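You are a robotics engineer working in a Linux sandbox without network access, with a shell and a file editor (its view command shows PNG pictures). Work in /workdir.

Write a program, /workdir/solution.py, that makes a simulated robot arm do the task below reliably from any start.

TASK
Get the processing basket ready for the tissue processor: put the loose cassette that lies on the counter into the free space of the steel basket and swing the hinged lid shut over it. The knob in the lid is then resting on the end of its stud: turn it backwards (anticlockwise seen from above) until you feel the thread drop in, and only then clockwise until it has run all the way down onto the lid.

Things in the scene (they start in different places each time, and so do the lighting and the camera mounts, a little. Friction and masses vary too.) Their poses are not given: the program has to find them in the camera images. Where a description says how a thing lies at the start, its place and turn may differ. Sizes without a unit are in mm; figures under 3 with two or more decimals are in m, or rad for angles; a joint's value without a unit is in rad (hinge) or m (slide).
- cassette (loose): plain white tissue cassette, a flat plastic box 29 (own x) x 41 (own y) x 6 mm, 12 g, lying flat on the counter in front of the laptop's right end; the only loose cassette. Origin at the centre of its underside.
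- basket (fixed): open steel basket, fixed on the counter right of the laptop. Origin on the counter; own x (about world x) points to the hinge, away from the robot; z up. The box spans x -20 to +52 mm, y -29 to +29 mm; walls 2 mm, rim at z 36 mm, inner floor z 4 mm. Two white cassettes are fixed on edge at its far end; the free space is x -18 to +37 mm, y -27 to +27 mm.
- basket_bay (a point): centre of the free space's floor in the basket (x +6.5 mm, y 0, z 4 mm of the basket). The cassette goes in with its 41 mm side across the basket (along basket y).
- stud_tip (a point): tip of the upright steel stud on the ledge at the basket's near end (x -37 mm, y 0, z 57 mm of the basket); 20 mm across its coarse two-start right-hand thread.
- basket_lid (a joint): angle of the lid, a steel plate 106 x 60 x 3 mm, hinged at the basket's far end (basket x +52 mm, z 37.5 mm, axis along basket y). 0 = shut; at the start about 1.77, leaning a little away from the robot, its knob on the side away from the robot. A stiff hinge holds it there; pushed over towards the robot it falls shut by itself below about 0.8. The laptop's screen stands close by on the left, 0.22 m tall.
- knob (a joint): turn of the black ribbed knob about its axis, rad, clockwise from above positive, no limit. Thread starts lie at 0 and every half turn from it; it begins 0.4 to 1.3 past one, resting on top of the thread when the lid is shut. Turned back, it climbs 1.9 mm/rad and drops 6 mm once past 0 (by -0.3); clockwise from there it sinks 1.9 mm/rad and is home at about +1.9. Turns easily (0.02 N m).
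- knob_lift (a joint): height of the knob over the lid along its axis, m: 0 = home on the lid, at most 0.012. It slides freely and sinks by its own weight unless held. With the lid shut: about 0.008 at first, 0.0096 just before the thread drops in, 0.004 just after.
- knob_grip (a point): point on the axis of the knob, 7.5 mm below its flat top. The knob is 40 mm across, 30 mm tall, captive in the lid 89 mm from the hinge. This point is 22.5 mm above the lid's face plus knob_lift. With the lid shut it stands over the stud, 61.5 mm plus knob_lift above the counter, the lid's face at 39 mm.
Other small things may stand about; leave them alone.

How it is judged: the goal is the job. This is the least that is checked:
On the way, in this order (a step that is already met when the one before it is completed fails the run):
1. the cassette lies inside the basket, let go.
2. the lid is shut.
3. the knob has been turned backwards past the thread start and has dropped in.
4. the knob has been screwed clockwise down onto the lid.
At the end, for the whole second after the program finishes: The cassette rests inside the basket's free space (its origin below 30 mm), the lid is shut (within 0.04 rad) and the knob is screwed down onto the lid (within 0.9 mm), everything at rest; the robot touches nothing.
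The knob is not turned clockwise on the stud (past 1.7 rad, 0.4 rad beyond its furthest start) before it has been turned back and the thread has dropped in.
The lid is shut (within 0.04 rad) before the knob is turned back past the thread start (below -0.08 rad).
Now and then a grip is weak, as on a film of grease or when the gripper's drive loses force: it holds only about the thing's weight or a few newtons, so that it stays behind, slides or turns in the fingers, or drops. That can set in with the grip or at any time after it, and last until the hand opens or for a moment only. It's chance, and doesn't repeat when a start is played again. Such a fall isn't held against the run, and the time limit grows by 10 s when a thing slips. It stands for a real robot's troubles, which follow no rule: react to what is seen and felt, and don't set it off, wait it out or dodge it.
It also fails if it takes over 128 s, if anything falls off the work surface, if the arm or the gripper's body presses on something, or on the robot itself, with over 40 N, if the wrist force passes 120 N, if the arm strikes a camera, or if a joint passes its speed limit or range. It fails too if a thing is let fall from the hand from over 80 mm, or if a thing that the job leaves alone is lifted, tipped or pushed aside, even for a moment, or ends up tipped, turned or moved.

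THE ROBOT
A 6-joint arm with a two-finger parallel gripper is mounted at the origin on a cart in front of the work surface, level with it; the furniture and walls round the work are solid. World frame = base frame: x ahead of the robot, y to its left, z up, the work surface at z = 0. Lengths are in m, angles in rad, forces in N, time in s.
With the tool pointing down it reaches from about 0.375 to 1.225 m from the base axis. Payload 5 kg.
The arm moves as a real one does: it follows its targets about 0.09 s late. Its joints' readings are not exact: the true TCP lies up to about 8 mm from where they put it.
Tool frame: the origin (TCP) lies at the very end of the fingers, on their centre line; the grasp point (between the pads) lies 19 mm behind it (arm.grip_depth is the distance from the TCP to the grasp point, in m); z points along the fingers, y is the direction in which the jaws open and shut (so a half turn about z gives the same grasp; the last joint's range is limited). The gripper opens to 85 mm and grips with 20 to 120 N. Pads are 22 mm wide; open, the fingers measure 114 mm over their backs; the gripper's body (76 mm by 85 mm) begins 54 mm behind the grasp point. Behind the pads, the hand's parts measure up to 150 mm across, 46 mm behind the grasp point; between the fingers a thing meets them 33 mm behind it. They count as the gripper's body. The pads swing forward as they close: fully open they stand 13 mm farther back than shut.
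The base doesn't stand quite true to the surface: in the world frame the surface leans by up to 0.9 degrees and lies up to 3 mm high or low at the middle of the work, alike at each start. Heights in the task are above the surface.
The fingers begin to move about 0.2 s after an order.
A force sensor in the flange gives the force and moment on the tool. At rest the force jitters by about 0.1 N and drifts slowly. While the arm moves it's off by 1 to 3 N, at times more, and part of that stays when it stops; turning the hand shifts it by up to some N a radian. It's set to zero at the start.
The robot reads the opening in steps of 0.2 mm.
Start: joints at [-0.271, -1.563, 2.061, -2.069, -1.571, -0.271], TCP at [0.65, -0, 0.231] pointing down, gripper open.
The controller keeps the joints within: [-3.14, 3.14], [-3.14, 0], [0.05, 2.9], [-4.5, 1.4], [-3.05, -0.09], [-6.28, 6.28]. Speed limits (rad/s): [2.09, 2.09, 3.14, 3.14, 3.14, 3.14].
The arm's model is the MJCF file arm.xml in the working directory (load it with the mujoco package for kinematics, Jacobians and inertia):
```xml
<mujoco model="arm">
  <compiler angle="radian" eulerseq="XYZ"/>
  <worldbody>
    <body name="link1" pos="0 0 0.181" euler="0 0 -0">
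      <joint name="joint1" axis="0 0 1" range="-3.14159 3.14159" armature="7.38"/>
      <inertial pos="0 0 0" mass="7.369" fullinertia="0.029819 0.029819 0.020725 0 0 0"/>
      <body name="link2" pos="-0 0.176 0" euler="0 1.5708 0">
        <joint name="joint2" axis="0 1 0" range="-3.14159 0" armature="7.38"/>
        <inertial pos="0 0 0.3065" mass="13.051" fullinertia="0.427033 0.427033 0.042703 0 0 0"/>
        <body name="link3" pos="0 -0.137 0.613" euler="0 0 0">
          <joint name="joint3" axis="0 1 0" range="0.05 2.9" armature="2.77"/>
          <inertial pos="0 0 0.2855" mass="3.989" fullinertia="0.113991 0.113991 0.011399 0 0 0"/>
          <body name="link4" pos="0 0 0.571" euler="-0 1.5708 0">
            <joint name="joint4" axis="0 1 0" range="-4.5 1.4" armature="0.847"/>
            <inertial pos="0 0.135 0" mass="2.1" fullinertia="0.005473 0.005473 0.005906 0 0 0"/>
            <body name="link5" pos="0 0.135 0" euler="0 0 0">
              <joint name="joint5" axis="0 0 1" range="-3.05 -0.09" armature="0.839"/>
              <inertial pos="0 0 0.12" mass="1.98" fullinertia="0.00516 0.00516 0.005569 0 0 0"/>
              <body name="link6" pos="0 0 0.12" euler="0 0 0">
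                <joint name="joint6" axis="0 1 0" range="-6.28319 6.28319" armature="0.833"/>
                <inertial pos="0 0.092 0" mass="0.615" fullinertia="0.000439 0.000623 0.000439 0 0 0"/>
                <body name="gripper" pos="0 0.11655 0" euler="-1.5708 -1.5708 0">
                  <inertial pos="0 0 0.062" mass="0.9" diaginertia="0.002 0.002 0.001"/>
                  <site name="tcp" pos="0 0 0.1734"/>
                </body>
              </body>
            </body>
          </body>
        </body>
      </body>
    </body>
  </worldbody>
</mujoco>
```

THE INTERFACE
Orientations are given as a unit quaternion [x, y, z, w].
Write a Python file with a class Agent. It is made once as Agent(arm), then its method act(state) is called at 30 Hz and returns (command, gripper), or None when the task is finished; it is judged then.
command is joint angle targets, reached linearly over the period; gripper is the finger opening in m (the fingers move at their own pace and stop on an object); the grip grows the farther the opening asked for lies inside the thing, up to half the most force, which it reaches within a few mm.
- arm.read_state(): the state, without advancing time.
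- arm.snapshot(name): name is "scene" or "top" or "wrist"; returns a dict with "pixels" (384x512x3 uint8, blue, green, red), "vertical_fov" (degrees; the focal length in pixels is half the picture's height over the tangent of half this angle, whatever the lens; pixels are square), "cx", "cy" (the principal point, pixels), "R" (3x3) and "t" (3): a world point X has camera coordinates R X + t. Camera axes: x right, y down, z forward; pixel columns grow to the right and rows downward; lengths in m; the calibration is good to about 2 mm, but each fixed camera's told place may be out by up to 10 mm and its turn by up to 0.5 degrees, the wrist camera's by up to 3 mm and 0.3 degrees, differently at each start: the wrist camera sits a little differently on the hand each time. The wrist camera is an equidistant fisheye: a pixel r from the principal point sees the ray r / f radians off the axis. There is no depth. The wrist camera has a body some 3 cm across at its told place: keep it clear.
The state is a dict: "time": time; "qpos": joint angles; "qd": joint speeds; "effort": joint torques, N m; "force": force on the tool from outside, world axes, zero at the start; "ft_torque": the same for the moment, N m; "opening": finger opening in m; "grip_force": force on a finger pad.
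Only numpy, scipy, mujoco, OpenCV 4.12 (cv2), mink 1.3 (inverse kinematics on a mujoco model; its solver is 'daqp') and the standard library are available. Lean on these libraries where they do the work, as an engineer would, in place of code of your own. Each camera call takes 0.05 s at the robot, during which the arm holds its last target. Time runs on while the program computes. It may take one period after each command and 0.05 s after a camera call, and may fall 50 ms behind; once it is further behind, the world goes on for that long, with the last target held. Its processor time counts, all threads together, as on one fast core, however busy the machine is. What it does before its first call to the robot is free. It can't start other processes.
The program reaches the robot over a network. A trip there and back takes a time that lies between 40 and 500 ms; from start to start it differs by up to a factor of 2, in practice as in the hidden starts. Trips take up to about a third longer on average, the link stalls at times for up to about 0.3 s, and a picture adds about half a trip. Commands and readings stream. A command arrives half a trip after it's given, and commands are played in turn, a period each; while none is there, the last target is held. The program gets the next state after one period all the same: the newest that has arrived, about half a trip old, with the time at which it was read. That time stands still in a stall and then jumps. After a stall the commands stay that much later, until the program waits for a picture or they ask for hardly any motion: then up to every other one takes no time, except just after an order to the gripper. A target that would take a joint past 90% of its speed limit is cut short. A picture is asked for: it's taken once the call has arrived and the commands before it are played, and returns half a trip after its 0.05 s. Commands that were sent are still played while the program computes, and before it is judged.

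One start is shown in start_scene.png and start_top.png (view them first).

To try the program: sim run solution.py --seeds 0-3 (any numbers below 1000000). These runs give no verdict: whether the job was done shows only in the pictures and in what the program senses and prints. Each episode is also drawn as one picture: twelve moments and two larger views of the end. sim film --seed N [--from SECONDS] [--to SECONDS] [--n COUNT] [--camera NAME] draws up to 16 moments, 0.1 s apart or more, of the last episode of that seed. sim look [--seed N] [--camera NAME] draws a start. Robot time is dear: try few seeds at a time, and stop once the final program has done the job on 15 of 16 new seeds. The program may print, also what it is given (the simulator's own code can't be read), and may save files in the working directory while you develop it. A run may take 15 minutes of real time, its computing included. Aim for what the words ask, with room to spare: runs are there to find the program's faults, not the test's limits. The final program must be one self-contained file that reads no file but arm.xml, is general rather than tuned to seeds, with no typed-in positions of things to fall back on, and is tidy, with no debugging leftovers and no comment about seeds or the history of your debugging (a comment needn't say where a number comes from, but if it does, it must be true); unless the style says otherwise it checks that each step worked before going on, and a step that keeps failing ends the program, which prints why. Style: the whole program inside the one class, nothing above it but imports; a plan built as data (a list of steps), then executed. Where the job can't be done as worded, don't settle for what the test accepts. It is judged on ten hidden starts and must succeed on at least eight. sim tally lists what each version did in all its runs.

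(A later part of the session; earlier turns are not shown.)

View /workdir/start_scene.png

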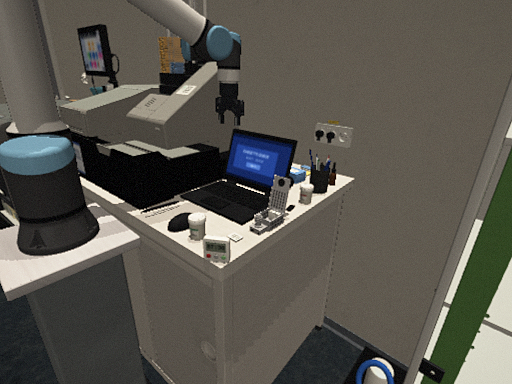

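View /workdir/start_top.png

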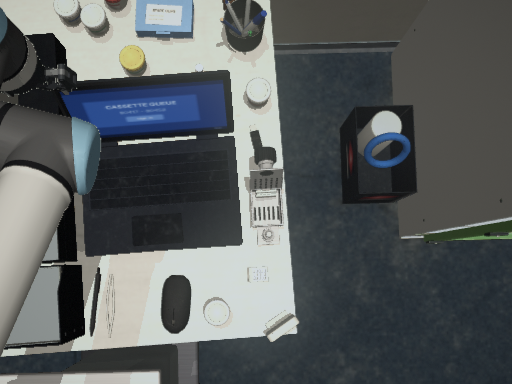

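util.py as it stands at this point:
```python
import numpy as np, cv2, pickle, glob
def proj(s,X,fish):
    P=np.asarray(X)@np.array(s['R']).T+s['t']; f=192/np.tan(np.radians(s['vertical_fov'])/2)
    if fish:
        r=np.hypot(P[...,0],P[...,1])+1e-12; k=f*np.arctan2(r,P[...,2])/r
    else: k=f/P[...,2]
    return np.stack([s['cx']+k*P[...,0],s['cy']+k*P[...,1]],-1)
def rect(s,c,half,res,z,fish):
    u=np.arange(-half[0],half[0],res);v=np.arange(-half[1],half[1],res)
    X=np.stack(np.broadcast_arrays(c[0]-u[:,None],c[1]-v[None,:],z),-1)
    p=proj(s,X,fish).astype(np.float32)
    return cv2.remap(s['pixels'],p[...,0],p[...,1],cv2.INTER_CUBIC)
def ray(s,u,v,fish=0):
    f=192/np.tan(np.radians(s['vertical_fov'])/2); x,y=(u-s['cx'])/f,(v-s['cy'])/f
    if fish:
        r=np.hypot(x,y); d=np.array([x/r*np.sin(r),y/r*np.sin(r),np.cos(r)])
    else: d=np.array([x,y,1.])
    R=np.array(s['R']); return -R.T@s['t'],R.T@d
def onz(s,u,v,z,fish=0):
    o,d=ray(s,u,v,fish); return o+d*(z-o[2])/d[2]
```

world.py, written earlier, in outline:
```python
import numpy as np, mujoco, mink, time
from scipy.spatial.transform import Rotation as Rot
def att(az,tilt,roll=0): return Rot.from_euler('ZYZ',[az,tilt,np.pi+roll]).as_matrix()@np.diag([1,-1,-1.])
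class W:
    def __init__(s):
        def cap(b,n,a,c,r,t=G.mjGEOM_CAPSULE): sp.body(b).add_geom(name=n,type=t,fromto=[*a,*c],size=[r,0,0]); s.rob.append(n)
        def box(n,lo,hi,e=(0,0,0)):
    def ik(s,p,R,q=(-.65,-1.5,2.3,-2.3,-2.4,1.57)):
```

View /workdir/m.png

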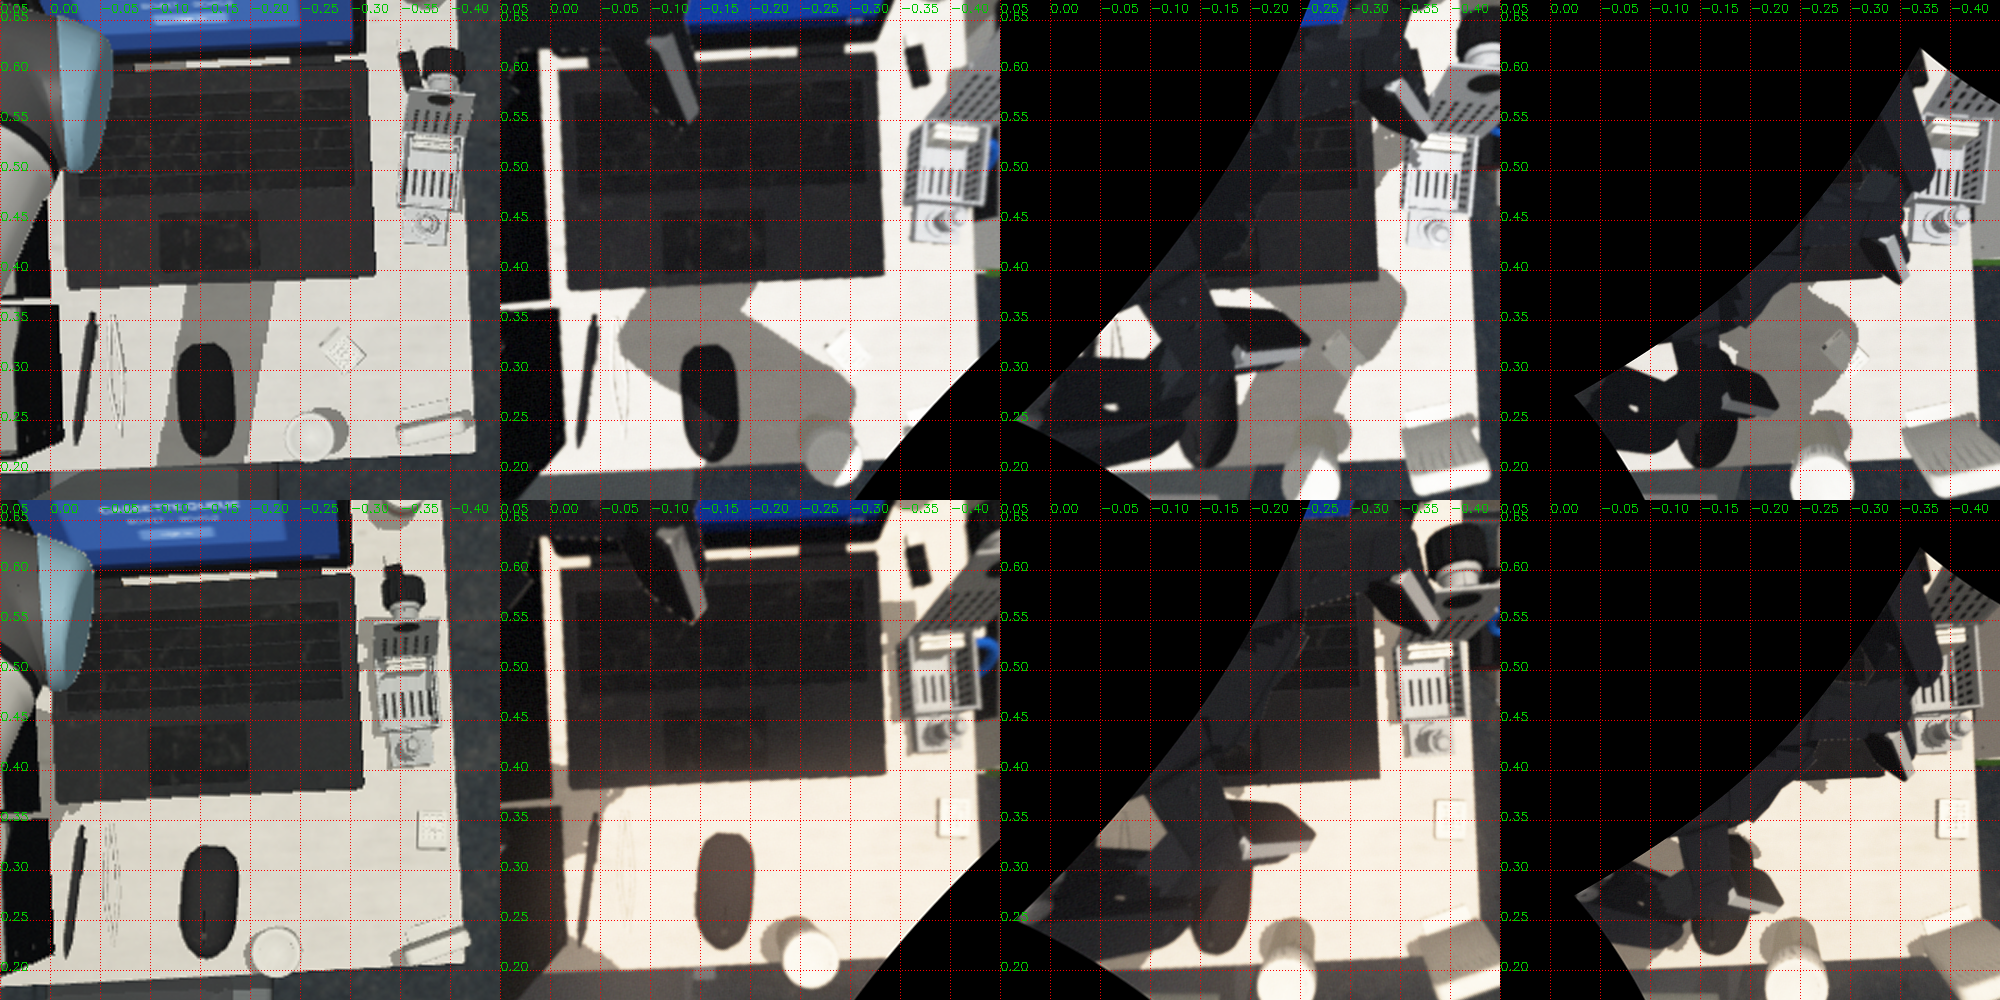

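```bash
cd /workdir; cat > base.txt <<'E'
import numpy as np, pickle, time, mujoco, mink
from scipy.spatial.transform import Rotation as Rot
class Agent:
    def __init__(s, arm):
        s.arm=arm; s.m=mujoco.MjModel.from_xml_path('arm.xml'); s.c=mink.Configuration(s.m)
        s.task=mink.FrameTask('tcp','site',1.,1.); s.g=s.run(); s.grip=.085; s.id=NAME+'_%d'%(time.time()*1000%1e9); s.pics=[]; s.tag=0
    def act(s, st):
        s.st=st; r=next(s.g,None)
        if r is not None:
            assert r[0][0]>-.6535, (r[0],s.p)
            with open('data/%s.txt'%s.id,'a') as f: print(st['time'],*st['qpos'],*st['effort'],*st['force'],*st['ft_torque'],st['opening'],*r[0],r[1],st['grip_force'],s.tag,*s.p,*st['qd'],file=f)
        return r
    def snap(s,n='wrist'):
        w=s.arm.snapshot(n); w['p']=s.p; w['st']=s.arm.read_state(); w['name']=n; s.pics.append(w); pickle.dump(s.pics,open('data/%s.pkl'%s.id,'wb'))
    def ik(s,p):
        R=Rot.from_euler('ZYZ',[p[3],p[4],180+p[5]],degrees=True).as_matrix()@np.diag([1,-1,-1.])
        s.task.set_target(mink.SE3.from_rotation_and_translation(mink.SO3.from_matrix(R),p[:3]))
        for i in range(3): s.c.integrate_inplace(mink.solve_ik(s.c,[s.task],1.,'daqp',1e-9),1.)
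        s.p=p; return s.c.q.copy(), s.grip
    def wait(s,T):
        for i in range(int(T*30)): yield s.ik(s.p)
    def move(s,p,T,w=.3):
        a=s.p.copy(); p=np.array(p,float); n=int(T*30)
        for i in range(1,n+1):
            u=i/n; yield s.ik(a+(p-a)*(10*u**3-15*u**4+6*u**5))
        yield from s.wait(w)
    def touch(s,v=.003,thr=.25,dmax=.015):
        yield from s.wait(.5); m=s.st['ft_torque'].copy()
        for i in range(int(dmax/v*30)):
            yield s.ik(s.p-[0,0,v/30,0,0,0])
            if np.linalg.norm(s.st['ft_torque']-m)>thr: break
        print('touch',s.p); yield from s.wait(.6)
    def run(s):
        s.c.update(s.st['qpos']); s.p=np.array([.65,0,.2313,180,0,0])
        s.snap('top')
        yield from s.move([.62,-.04,.31,180,0,0],.8,0)
        yield from s.move([.48,-.22,.30,55,25,0],2.)
        yield from s.exp()
E
(cat base.txt; cat <<'E'
    def exp(s):
        yield from s.move([.37,-.35,.9,40,90,0],3.)
        for s.grip in (.085,.045,0):
            yield from s.wait(.8); s.snap('top')
        yield from s.move([.37,-.35,.9,40,90,90],1.5); s.snap('top')
        yield from s.move([.40,-.30,.25,50,45,0],3.)
        yield from s.move([.319,-.297,.024,50,55,0],2.); s.snap(); s.tag=1
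        yield from s.touch(); s.snap(); s.tag=2
        yield from s.move(s.p+[.012,.016,0,0,0,0],2.); s.snap(); s.tag=3
        yield from s.move(s.p+[0,0,0,-15,0,0],1.5); s.snap(); s.tag=4
        z=s.p[2]
        yield from s.move(s.p+[0,0,.03,0,0,0],1.); s.grip=.06; yield from s.wait(.8); s.snap()
NAME='e3'
E
) > e3.py; sim run e3.py --seeds 0;  python -c "
from util import *
P=pickle.load(open(sorted(glob.glob('data/e3*pkl'))[-1],'rb'))
a=[cv2.resize((255*(w['pixels']/255.)**.45).astype(np.uint8),None,fx=2,fy=2,interpolation=cv2.INTER_CUBIC) for w in P[1:5]]
cv2.imwrite('m0.png',np.vstack([np.hstack(a[:2]),np.hstack(a[2:])]))
a=[cv2.resize(w['pixels'][170:330,190:370],None,fx=3,fy=3,interpolation=cv2.INTER_CUBIC) for w in P[5:]]; a+=[a[0]*0]*(6-len(a))
cv2.imwrite('m1.png',np.vstack([np.hstack(a[:3]),np.hstack(a[3:])]))
"
```

View /workdir/m0.png

View /workdir/m1.png

```text
seed 0: stopped at 18.07 s: the arm or the gripper's body pressed on something with over 40 N (arm wrist1 on cassette_printer_c11) (18.07 s)
  peaks (forces smoothed over 0.04 s; joint_speed as a share of its limit): {'wrist_N': 4.8, 'joint_speed': 0.62}
seed 0 drawn, picture: /workdir/pics/film_8_0.png
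1 run
Traceback (most recent call last):
  File "<string>", line 6, in <module>
    a=[cv2.resize(w['pixels'][170:330,190:370],None,fx=3,fy=3,interpolation=cv2.INTER_CUBIC) for w in P[5:]]; a+=[a[0]*0]*(6-len(a))
                                                                                                                  ~^^^
IndexError: list index out of range
```

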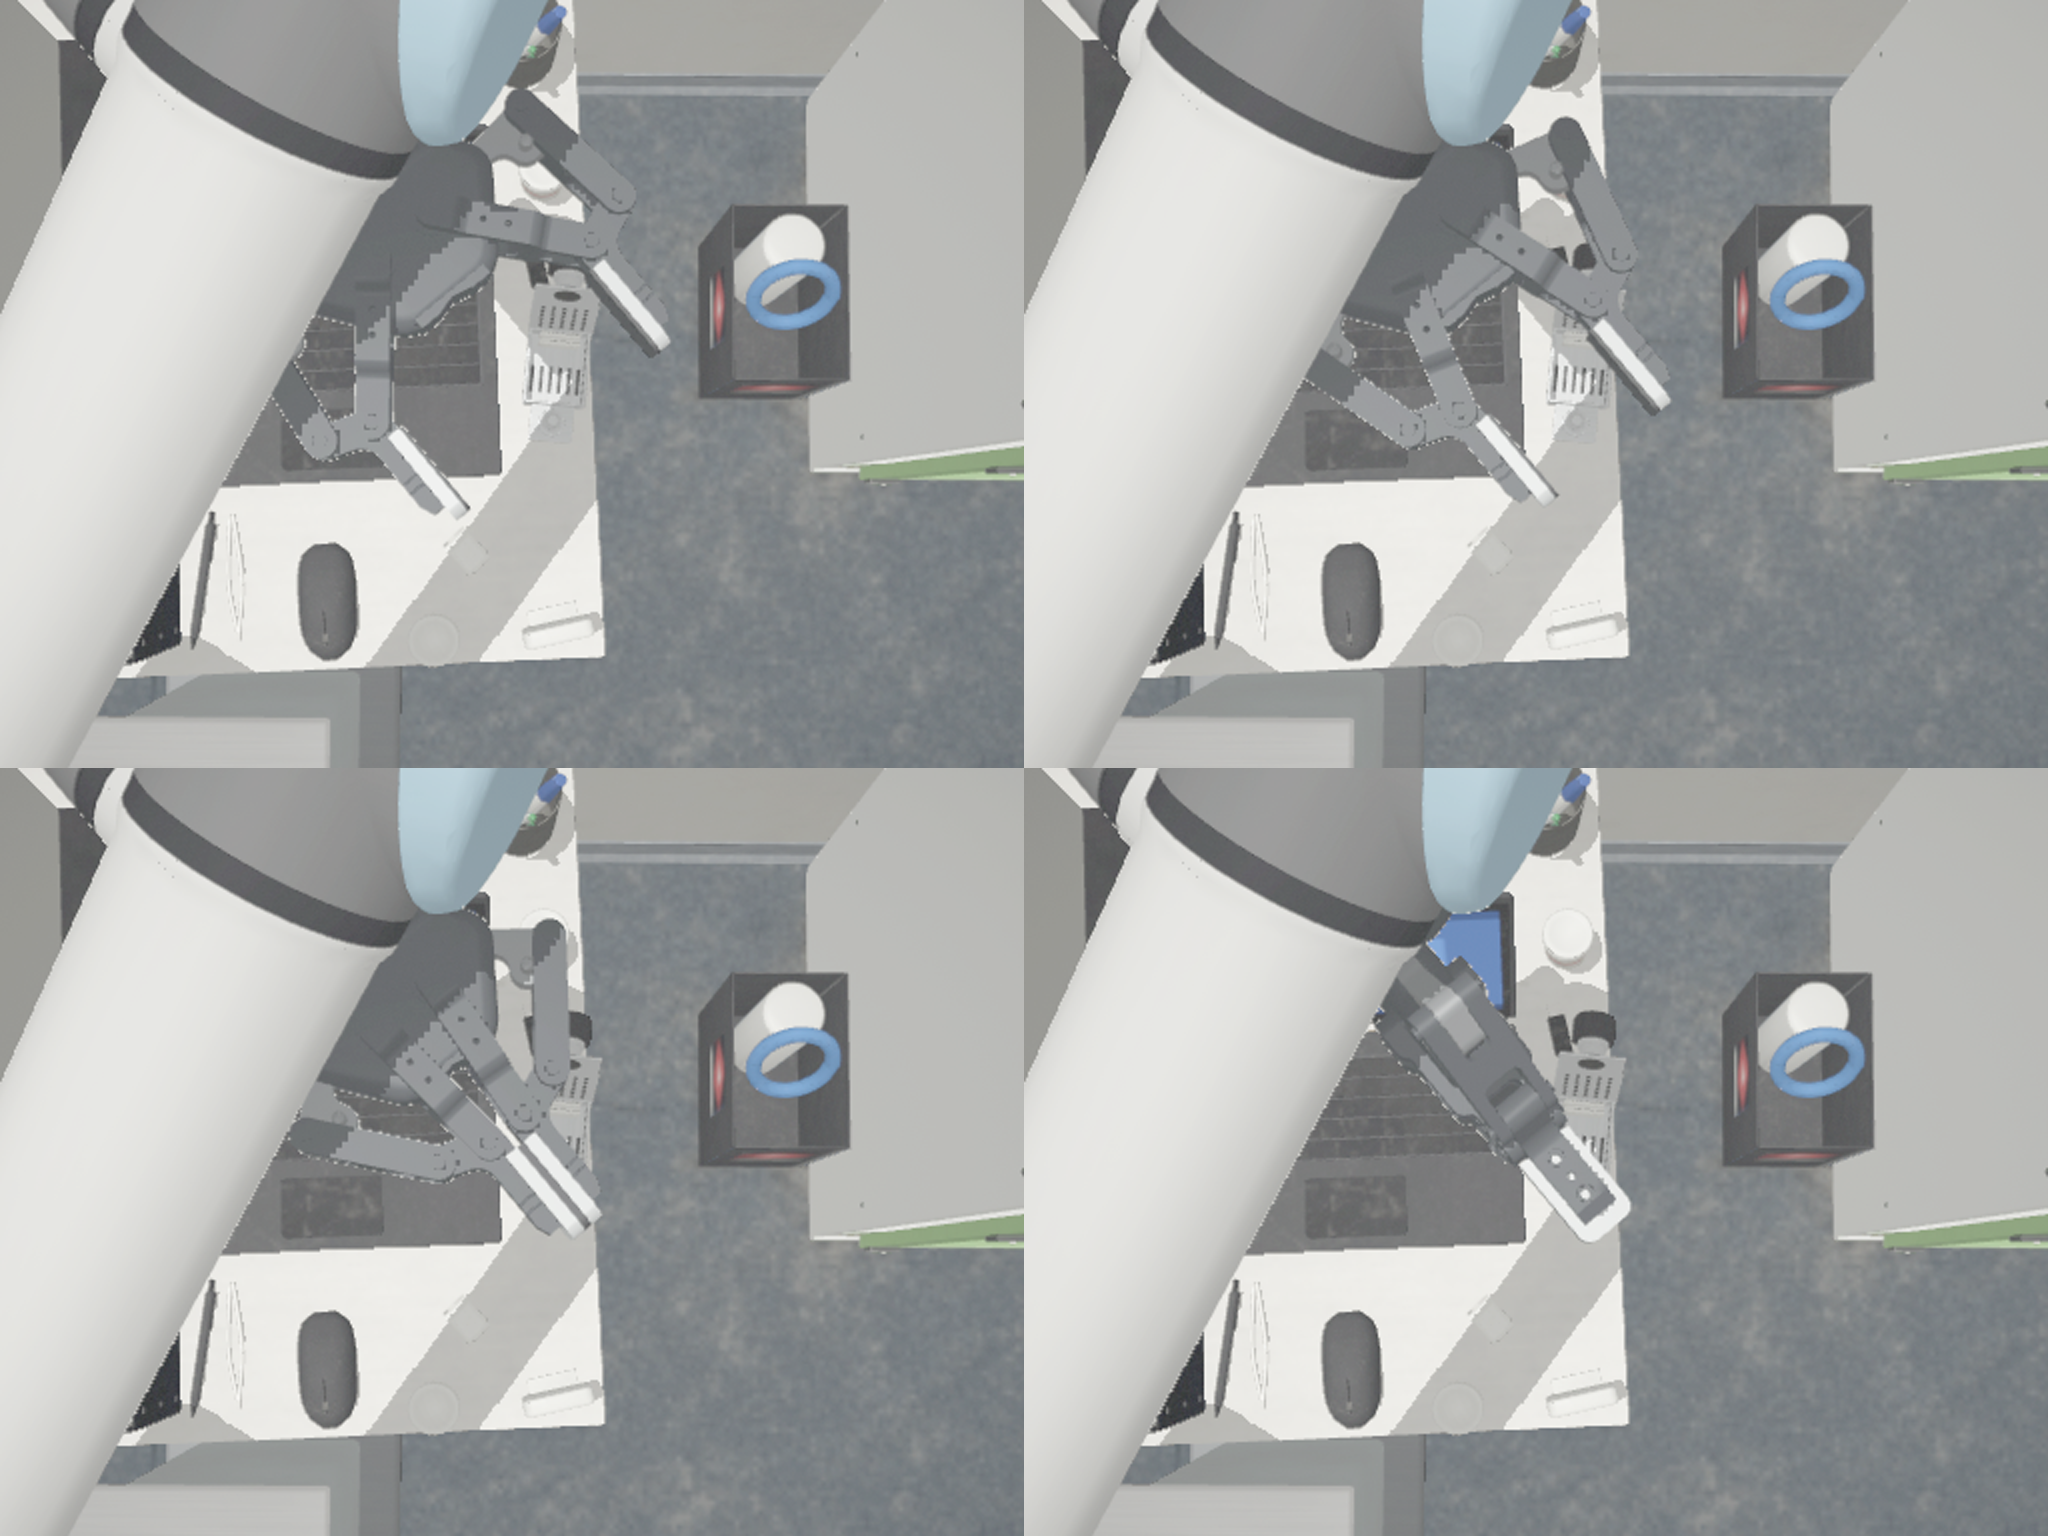

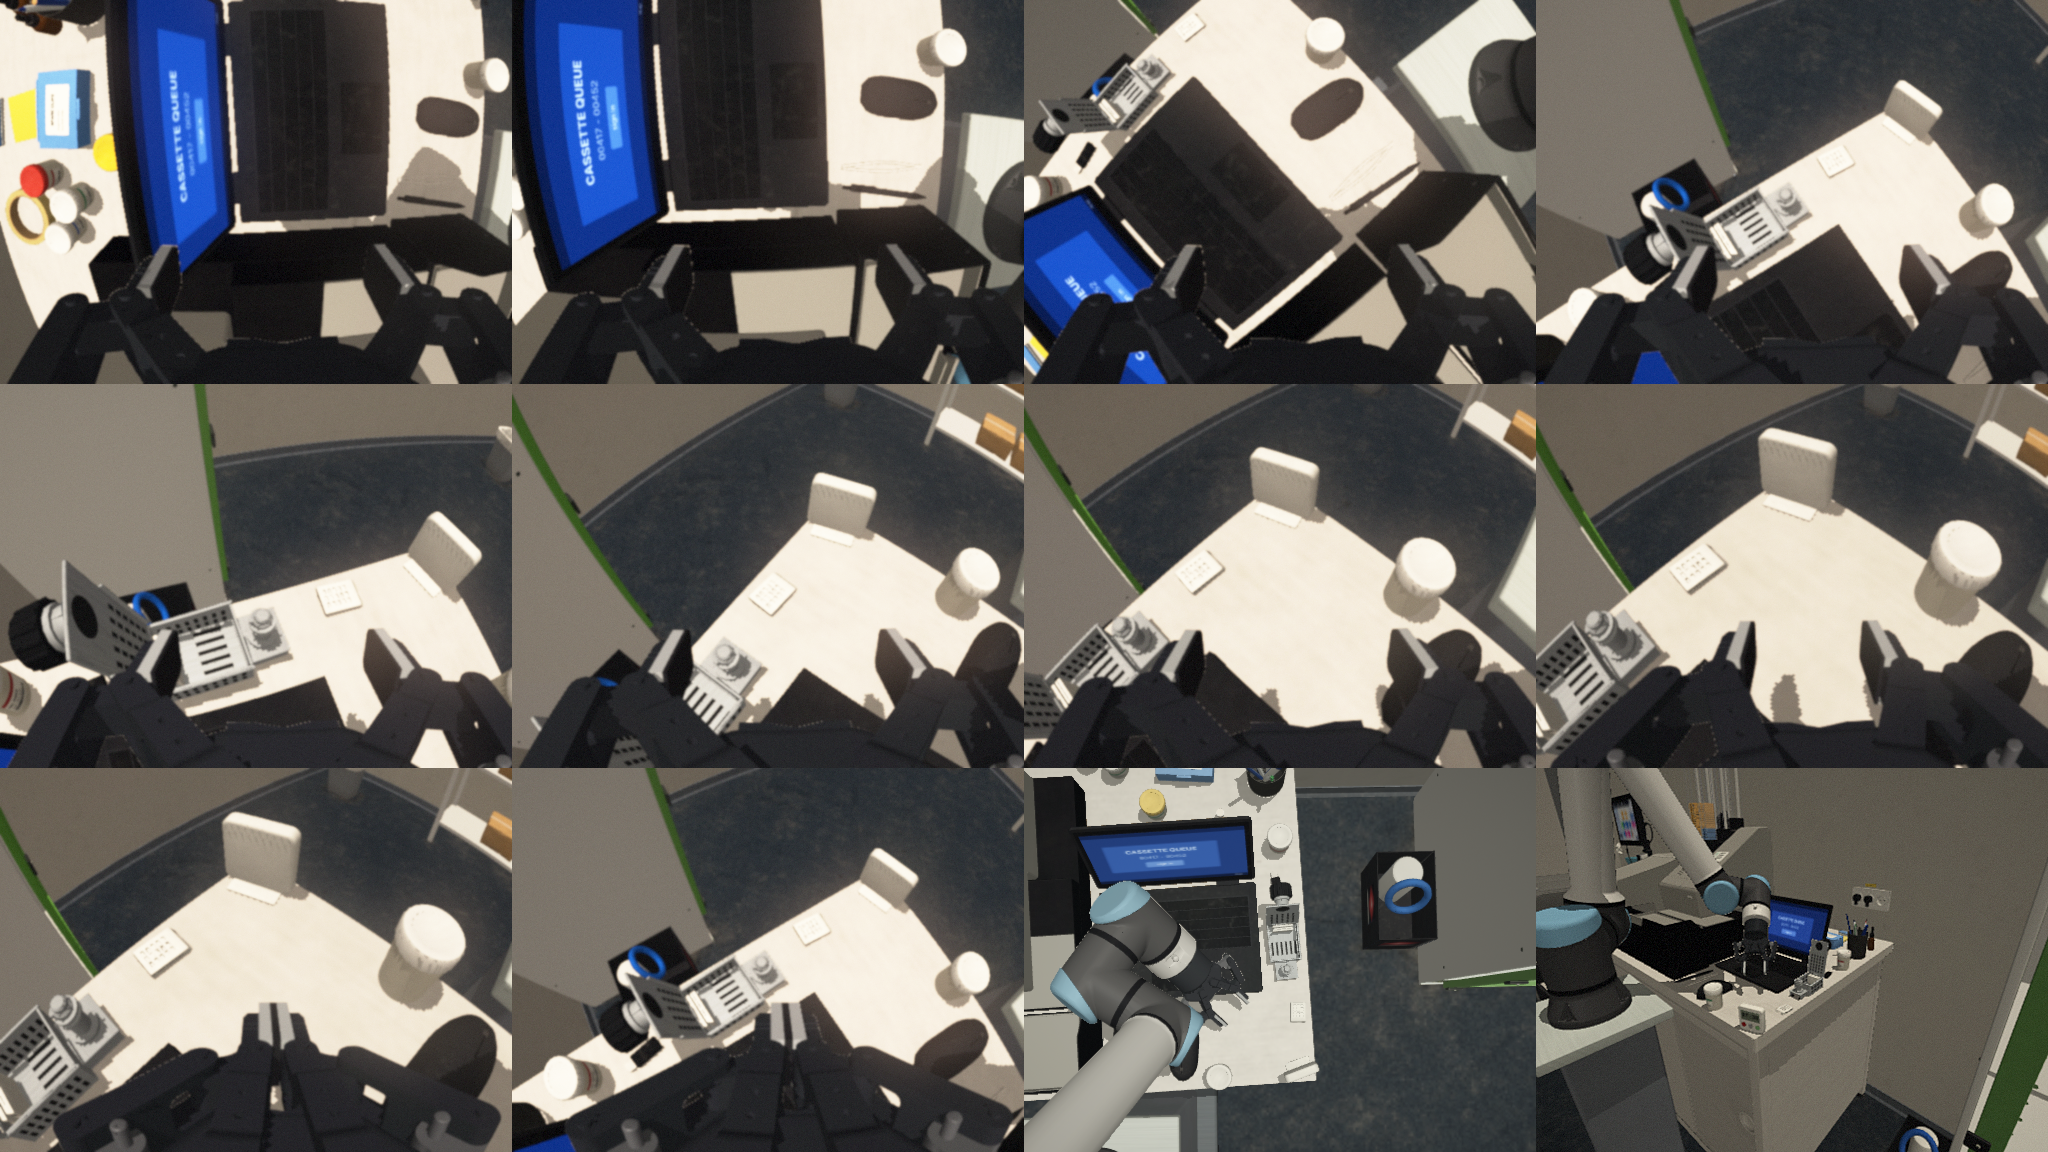

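```bash
cd /workdir; cat > r2.py <<'E'
from util import *; import world
w=world.W(); L=np.loadtxt(sorted(glob.glob('data/e3*txt'))[-1])
for r in L[-22:]: print(r[0],w.clear(r[1:7]),w.clear(r[20:26]),r[29:35].round(3),r[20].round(3))
P=pickle.load(open(sorted(glob.glob('data/e3*pkl'))[-1],'rb')); o=[]
for i,s in enumerate(P[1:5]):
    p=s['p'];R=world.att(*np.radians(p[3:])); ax=R[:,1] if i<3 else R[:,0]
    u=np.arange(-.16,.02,.00025);v=np.arange(-.09,.09,.00025)
    X=p[:3]+u[:,None,None]*R[:,2]+v[None,:,None]*ax; q=proj(s,X,0).astype(np.float32)
    r=cv2.remap((255*(s['pixels']/255.)**.45).astype(np.uint8),q[...,0],q[...,1],cv2.INTER_CUBIC); r[::40,::4]=(0,0,255); r[::4,::40]=(0,0,255); r[640]=(0,255,0); r[:,360]=(0,255,0); o.append(r)
cv2.imwrite('m0.png',np.vstack([np.hstack(o[:2]),np.hstack(o[2:])]))
E
python r2.py; sim film --seed 0 --from 9 --to 18.07 --n 8 --camera top
```

View /workdir/m0.png

View /workdir/pics/film_8_0.png

```text
17.2333 (0.05, 'upper', 'printer') (0.048, 'upper', 'printer') [ 0.349 -0.298  0.109 50.    51.235  0.   ] -0.595
17.2667 (0.05, 'upper', 'printer') (0.048, 'upper', 'printer') [ 0.347 -0.298  0.102 50.    51.534  0.   ] -0.596
17.3 (0.05, 'upper', 'printer') (0.048, 'upper', 'printer') [ 0.345 -0.298  0.096 50.    51.826  0.   ] -0.597
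17.3333 (0.05, 'upper', 'printer') (0.047, 'upper', 'printer') [ 0.342 -0.298  0.089 50.    52.109  0.   ] -0.597
17.3667 (0.05, 'upper', 'printer') (0.045, 'link', 'jar') [ 0.34  -0.298  0.083 50.    52.384  0.   ] -0.598
17.4 (0.05, 'upper', 'printer') (0.04, 'link', 'jar') [ 0.338 -0.298  0.077 50.    52.648  0.   ] -0.599
17.4333 (0.05, 'upper', 'printer') (0.035, 'link', 'jar') [ 0.336 -0.298  0.071 50.    52.901  0.   ] -0.6
17.4667 (0.05, 'upper', 'printer') (0.03, 'w2', 'printer') [ 0.334 -0.298  0.066 50.    53.142  0.   ] -0.6
17.475 (0.05, 'upper', 'printer') (0.024, 'w2', 'printer') [ 0.332 -0.297  0.061 50.    53.369  0.   ] -0.601
17.5083 (0.05, 'upper', 'printer') (0.019, 'w2', 'printer') [ 0.33  -0.297  0.056 50.    53.583  0.   ] -0.601
17.575 (0.049, 'upper', 'printer') (0.014, 'w2', 'printer') [ 3.2900e-01 -2.9700e-01  5.2000e-02  5.0000e+01  5.3781e+01  0.0000e+00] -0.602
17.6083 (0.049, 'upper', 'printer') (0.01, 'w2', 'printer') [ 3.2700e-01 -2.9700e-01  4.7000e-02  5.0000e+01  5.3965e+01  0.0000e+00] -0.603
17.6333 (0.049, 'upper', 'printer') (0.006, 'w2', 'printer') [ 3.2600e-01 -2.9700e-01  4.4000e-02  5.0000e+01  5.4133e+01  0.0000e+00] -0.603
17.6667 (0.048, 'upper', 'printer') (0.003, 'w2', 'printer') [ 3.2500e-01 -2.9700e-01  4.0000e-02  5.0000e+01  5.4285e+01  0.0000e+00] -0.604
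17.7083 (0.048, 'upper', 'printer') (0.0, 'link', 'jar') [ 3.2400e-01 -2.9700e-01  3.7000e-02  5.0000e+01  5.4421e+01  0.0000e+00] -0.604
17.7417 (0.047, 'upper', 'printer') (-0.003, 'w2', 'printer') [ 3.2300e-01 -2.9700e-01  3.4000e-02  5.0000e+01  5.4541e+01  0.0000e+00] -0.604
17.7583 (0.047, 'upper', 'printer') (-0.005, 'w2', 'printer') [ 3.2200e-01 -2.9700e-01  3.2000e-02  5.0000e+01  5.4645e+01  0.0000e+00] -0.605
17.7583 (0.047, 'upper', 'printer') (-0.007, 'w2', 'printer') [ 3.2100e-01 -2.9700e-01  3.0000e-02  5.0000e+01  5.4734e+01  0.0000e+00] -0.605
17.7917 (0.047, 'link', 'jar') (-0.008, 'w2', 'printer') [ 3.2100e-01 -2.9700e-01  2.8000e-02  5.0000e+01  5.4808e+01  0.0000e+00] -0.605
17.825 (0.0, 'link', 'laptop') (-0.009, 'w2', 'printer') [ 3.2000e-01 -2.9700e-01  2.7000e-02  5.0000e+01  5.4868e+01  0.0000e+00] -0.605
17.9083 (0.029, 'w2', 'printer') (-0.01, 'w2', 'printer') [ 3.2000e-01 -2.9700e-01  2.6000e-02  5.0000e+01  5.4914e+01  0.0000e+00] -0.606
17.9083 (0.029, 'w2', 'printer') (-0.011, 'w2', 'printer') [ 3.1900e-01 -2.9700e-01  2.5000e-02  5.0000e+01  5.4949e+01  0.0000e+00] -0.606
picture: /workdir/pics/part_1_0.png
```

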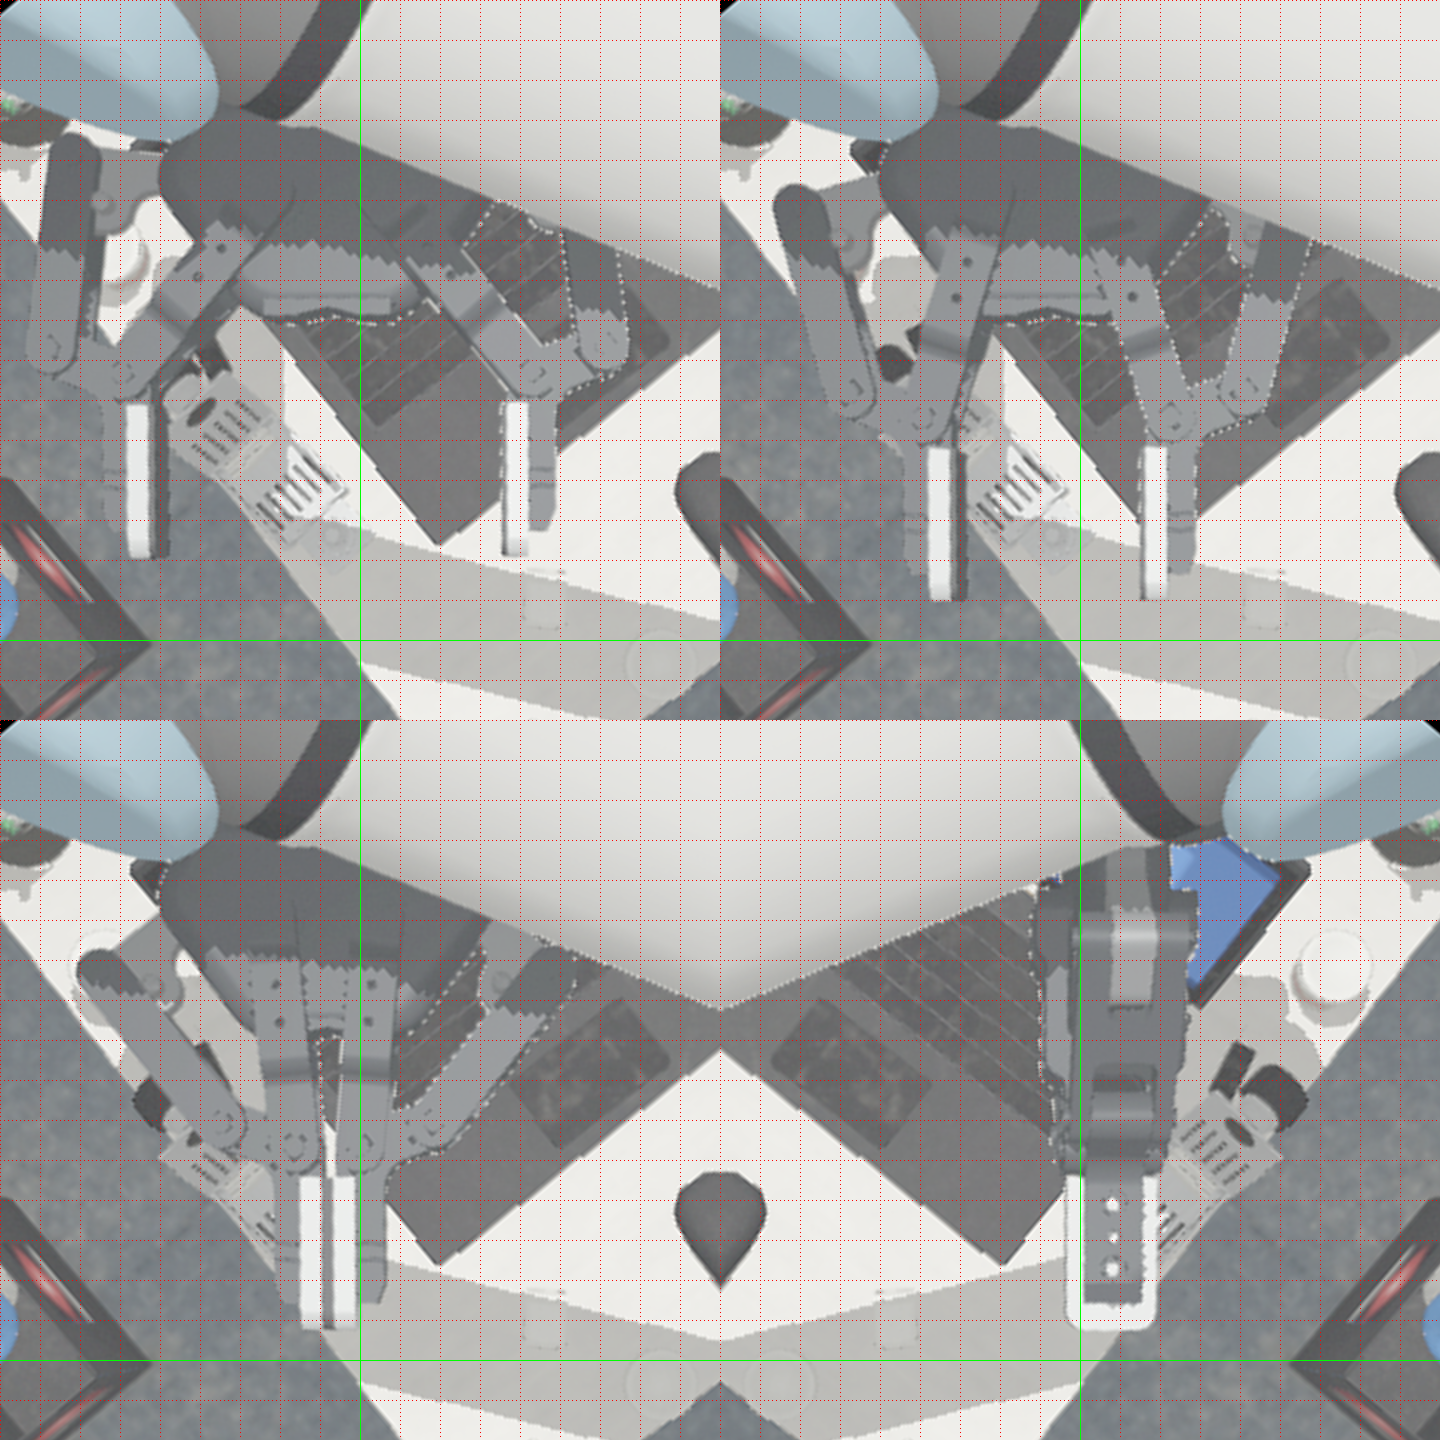

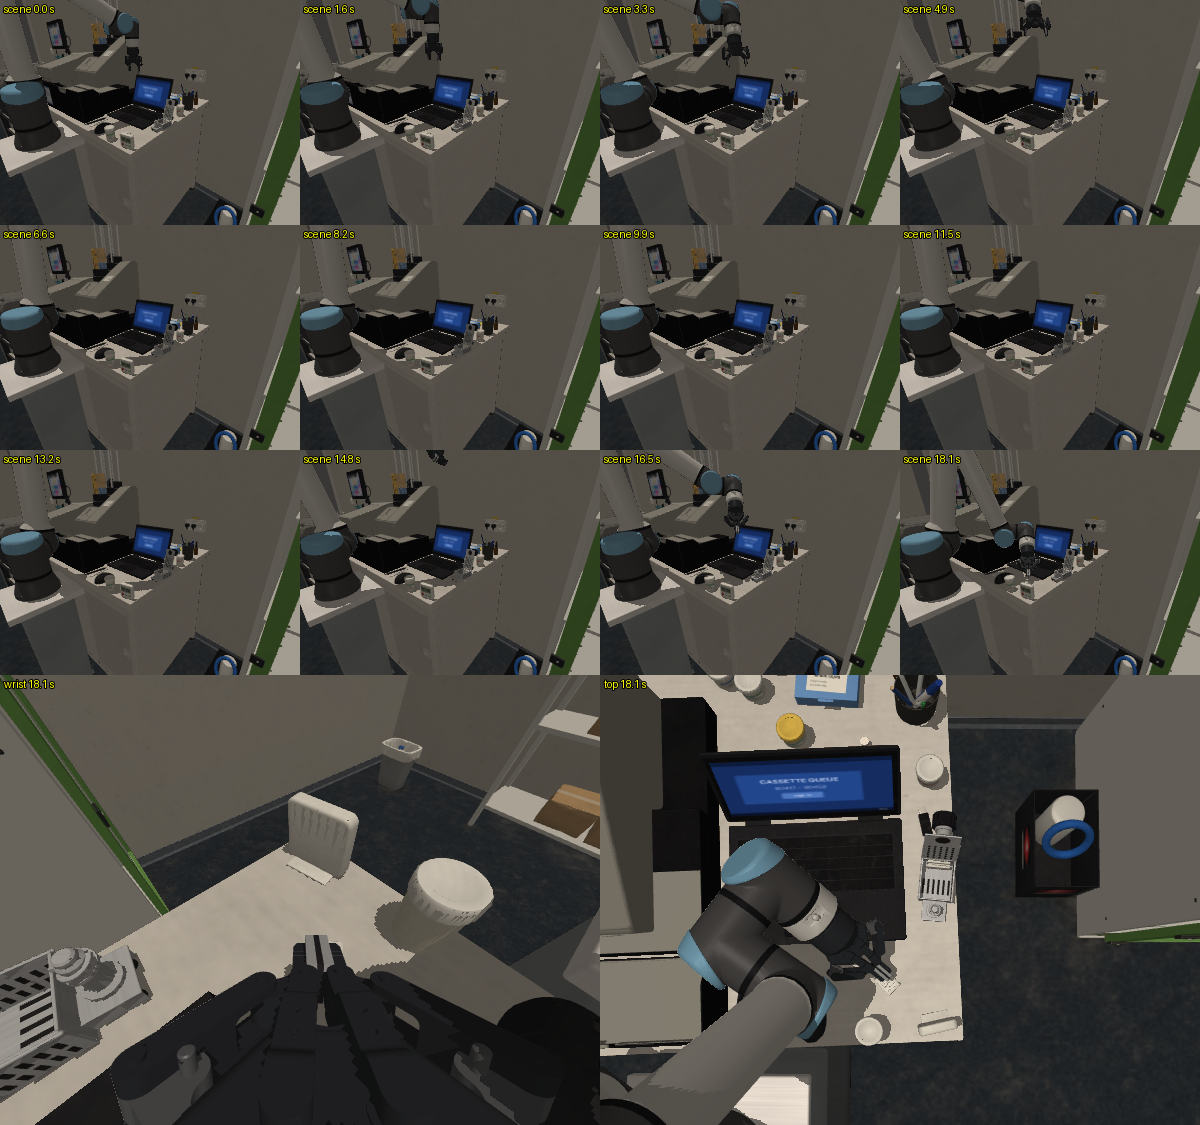

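```bash
cd /workdir; cat > r3.py <<'E'
from util import *; import world
w=world.W()
d=pickle.load(open(sorted(glob.glob('data/p2*'))[0],'rb')); v=d['w'][7]; s=v['top']
w.c.update(v['st']['qpos']); b=w.c.data.body('link5'); R=w.c.data.body('link4').xmat.reshape(3,3)
print(R,b.xpos)
u=np.arange(-.12,.22,.0004);vv=np.arange(-.3,.12,.0004)
X=b.xpos+u[:,None,None]*R[:,2]+vv[None,:,None]*R[:,1]; q=proj(s,X,0).astype(np.float32)
r=cv2.remap((255*(s['pixels']/255.)**.5).astype(np.uint8),q[...,0],q[...,1],cv2.INTER_CUBIC); r[::50,::4]=(0,0,255); r[::4,::50]=(0,0,255); r[300]=(0,255,0); r[:,750]=(0,255,0)
cv2.imwrite('m0.png',r)
g=lambda s:cv2.resize((255*(s['pixels']/255.)**.5).astype(np.uint8),None,fx=2,fy=2,interpolation=cv2.INTER_CUBIC)
cv2.imwrite('m1.png',np.vstack([np.hstack([g(d['w'][0]),g(d['w'][1])]),np.hstack([g(d['w'][2]),g(s)])]))
E
python r3.py
```

View /workdir/m0.png

View /workdir/m1.png

```text
[[-1.99746787e-01  5.46227890e-01  8.13471765e-01]
 [ 1.30256086e-01  8.37636611e-01 -5.30469848e-01]
 [-9.71151159e-01 -5.55111512e-17 -2.38464729e-01]] [ 0.40944155 -0.05927199  0.28499151]
```

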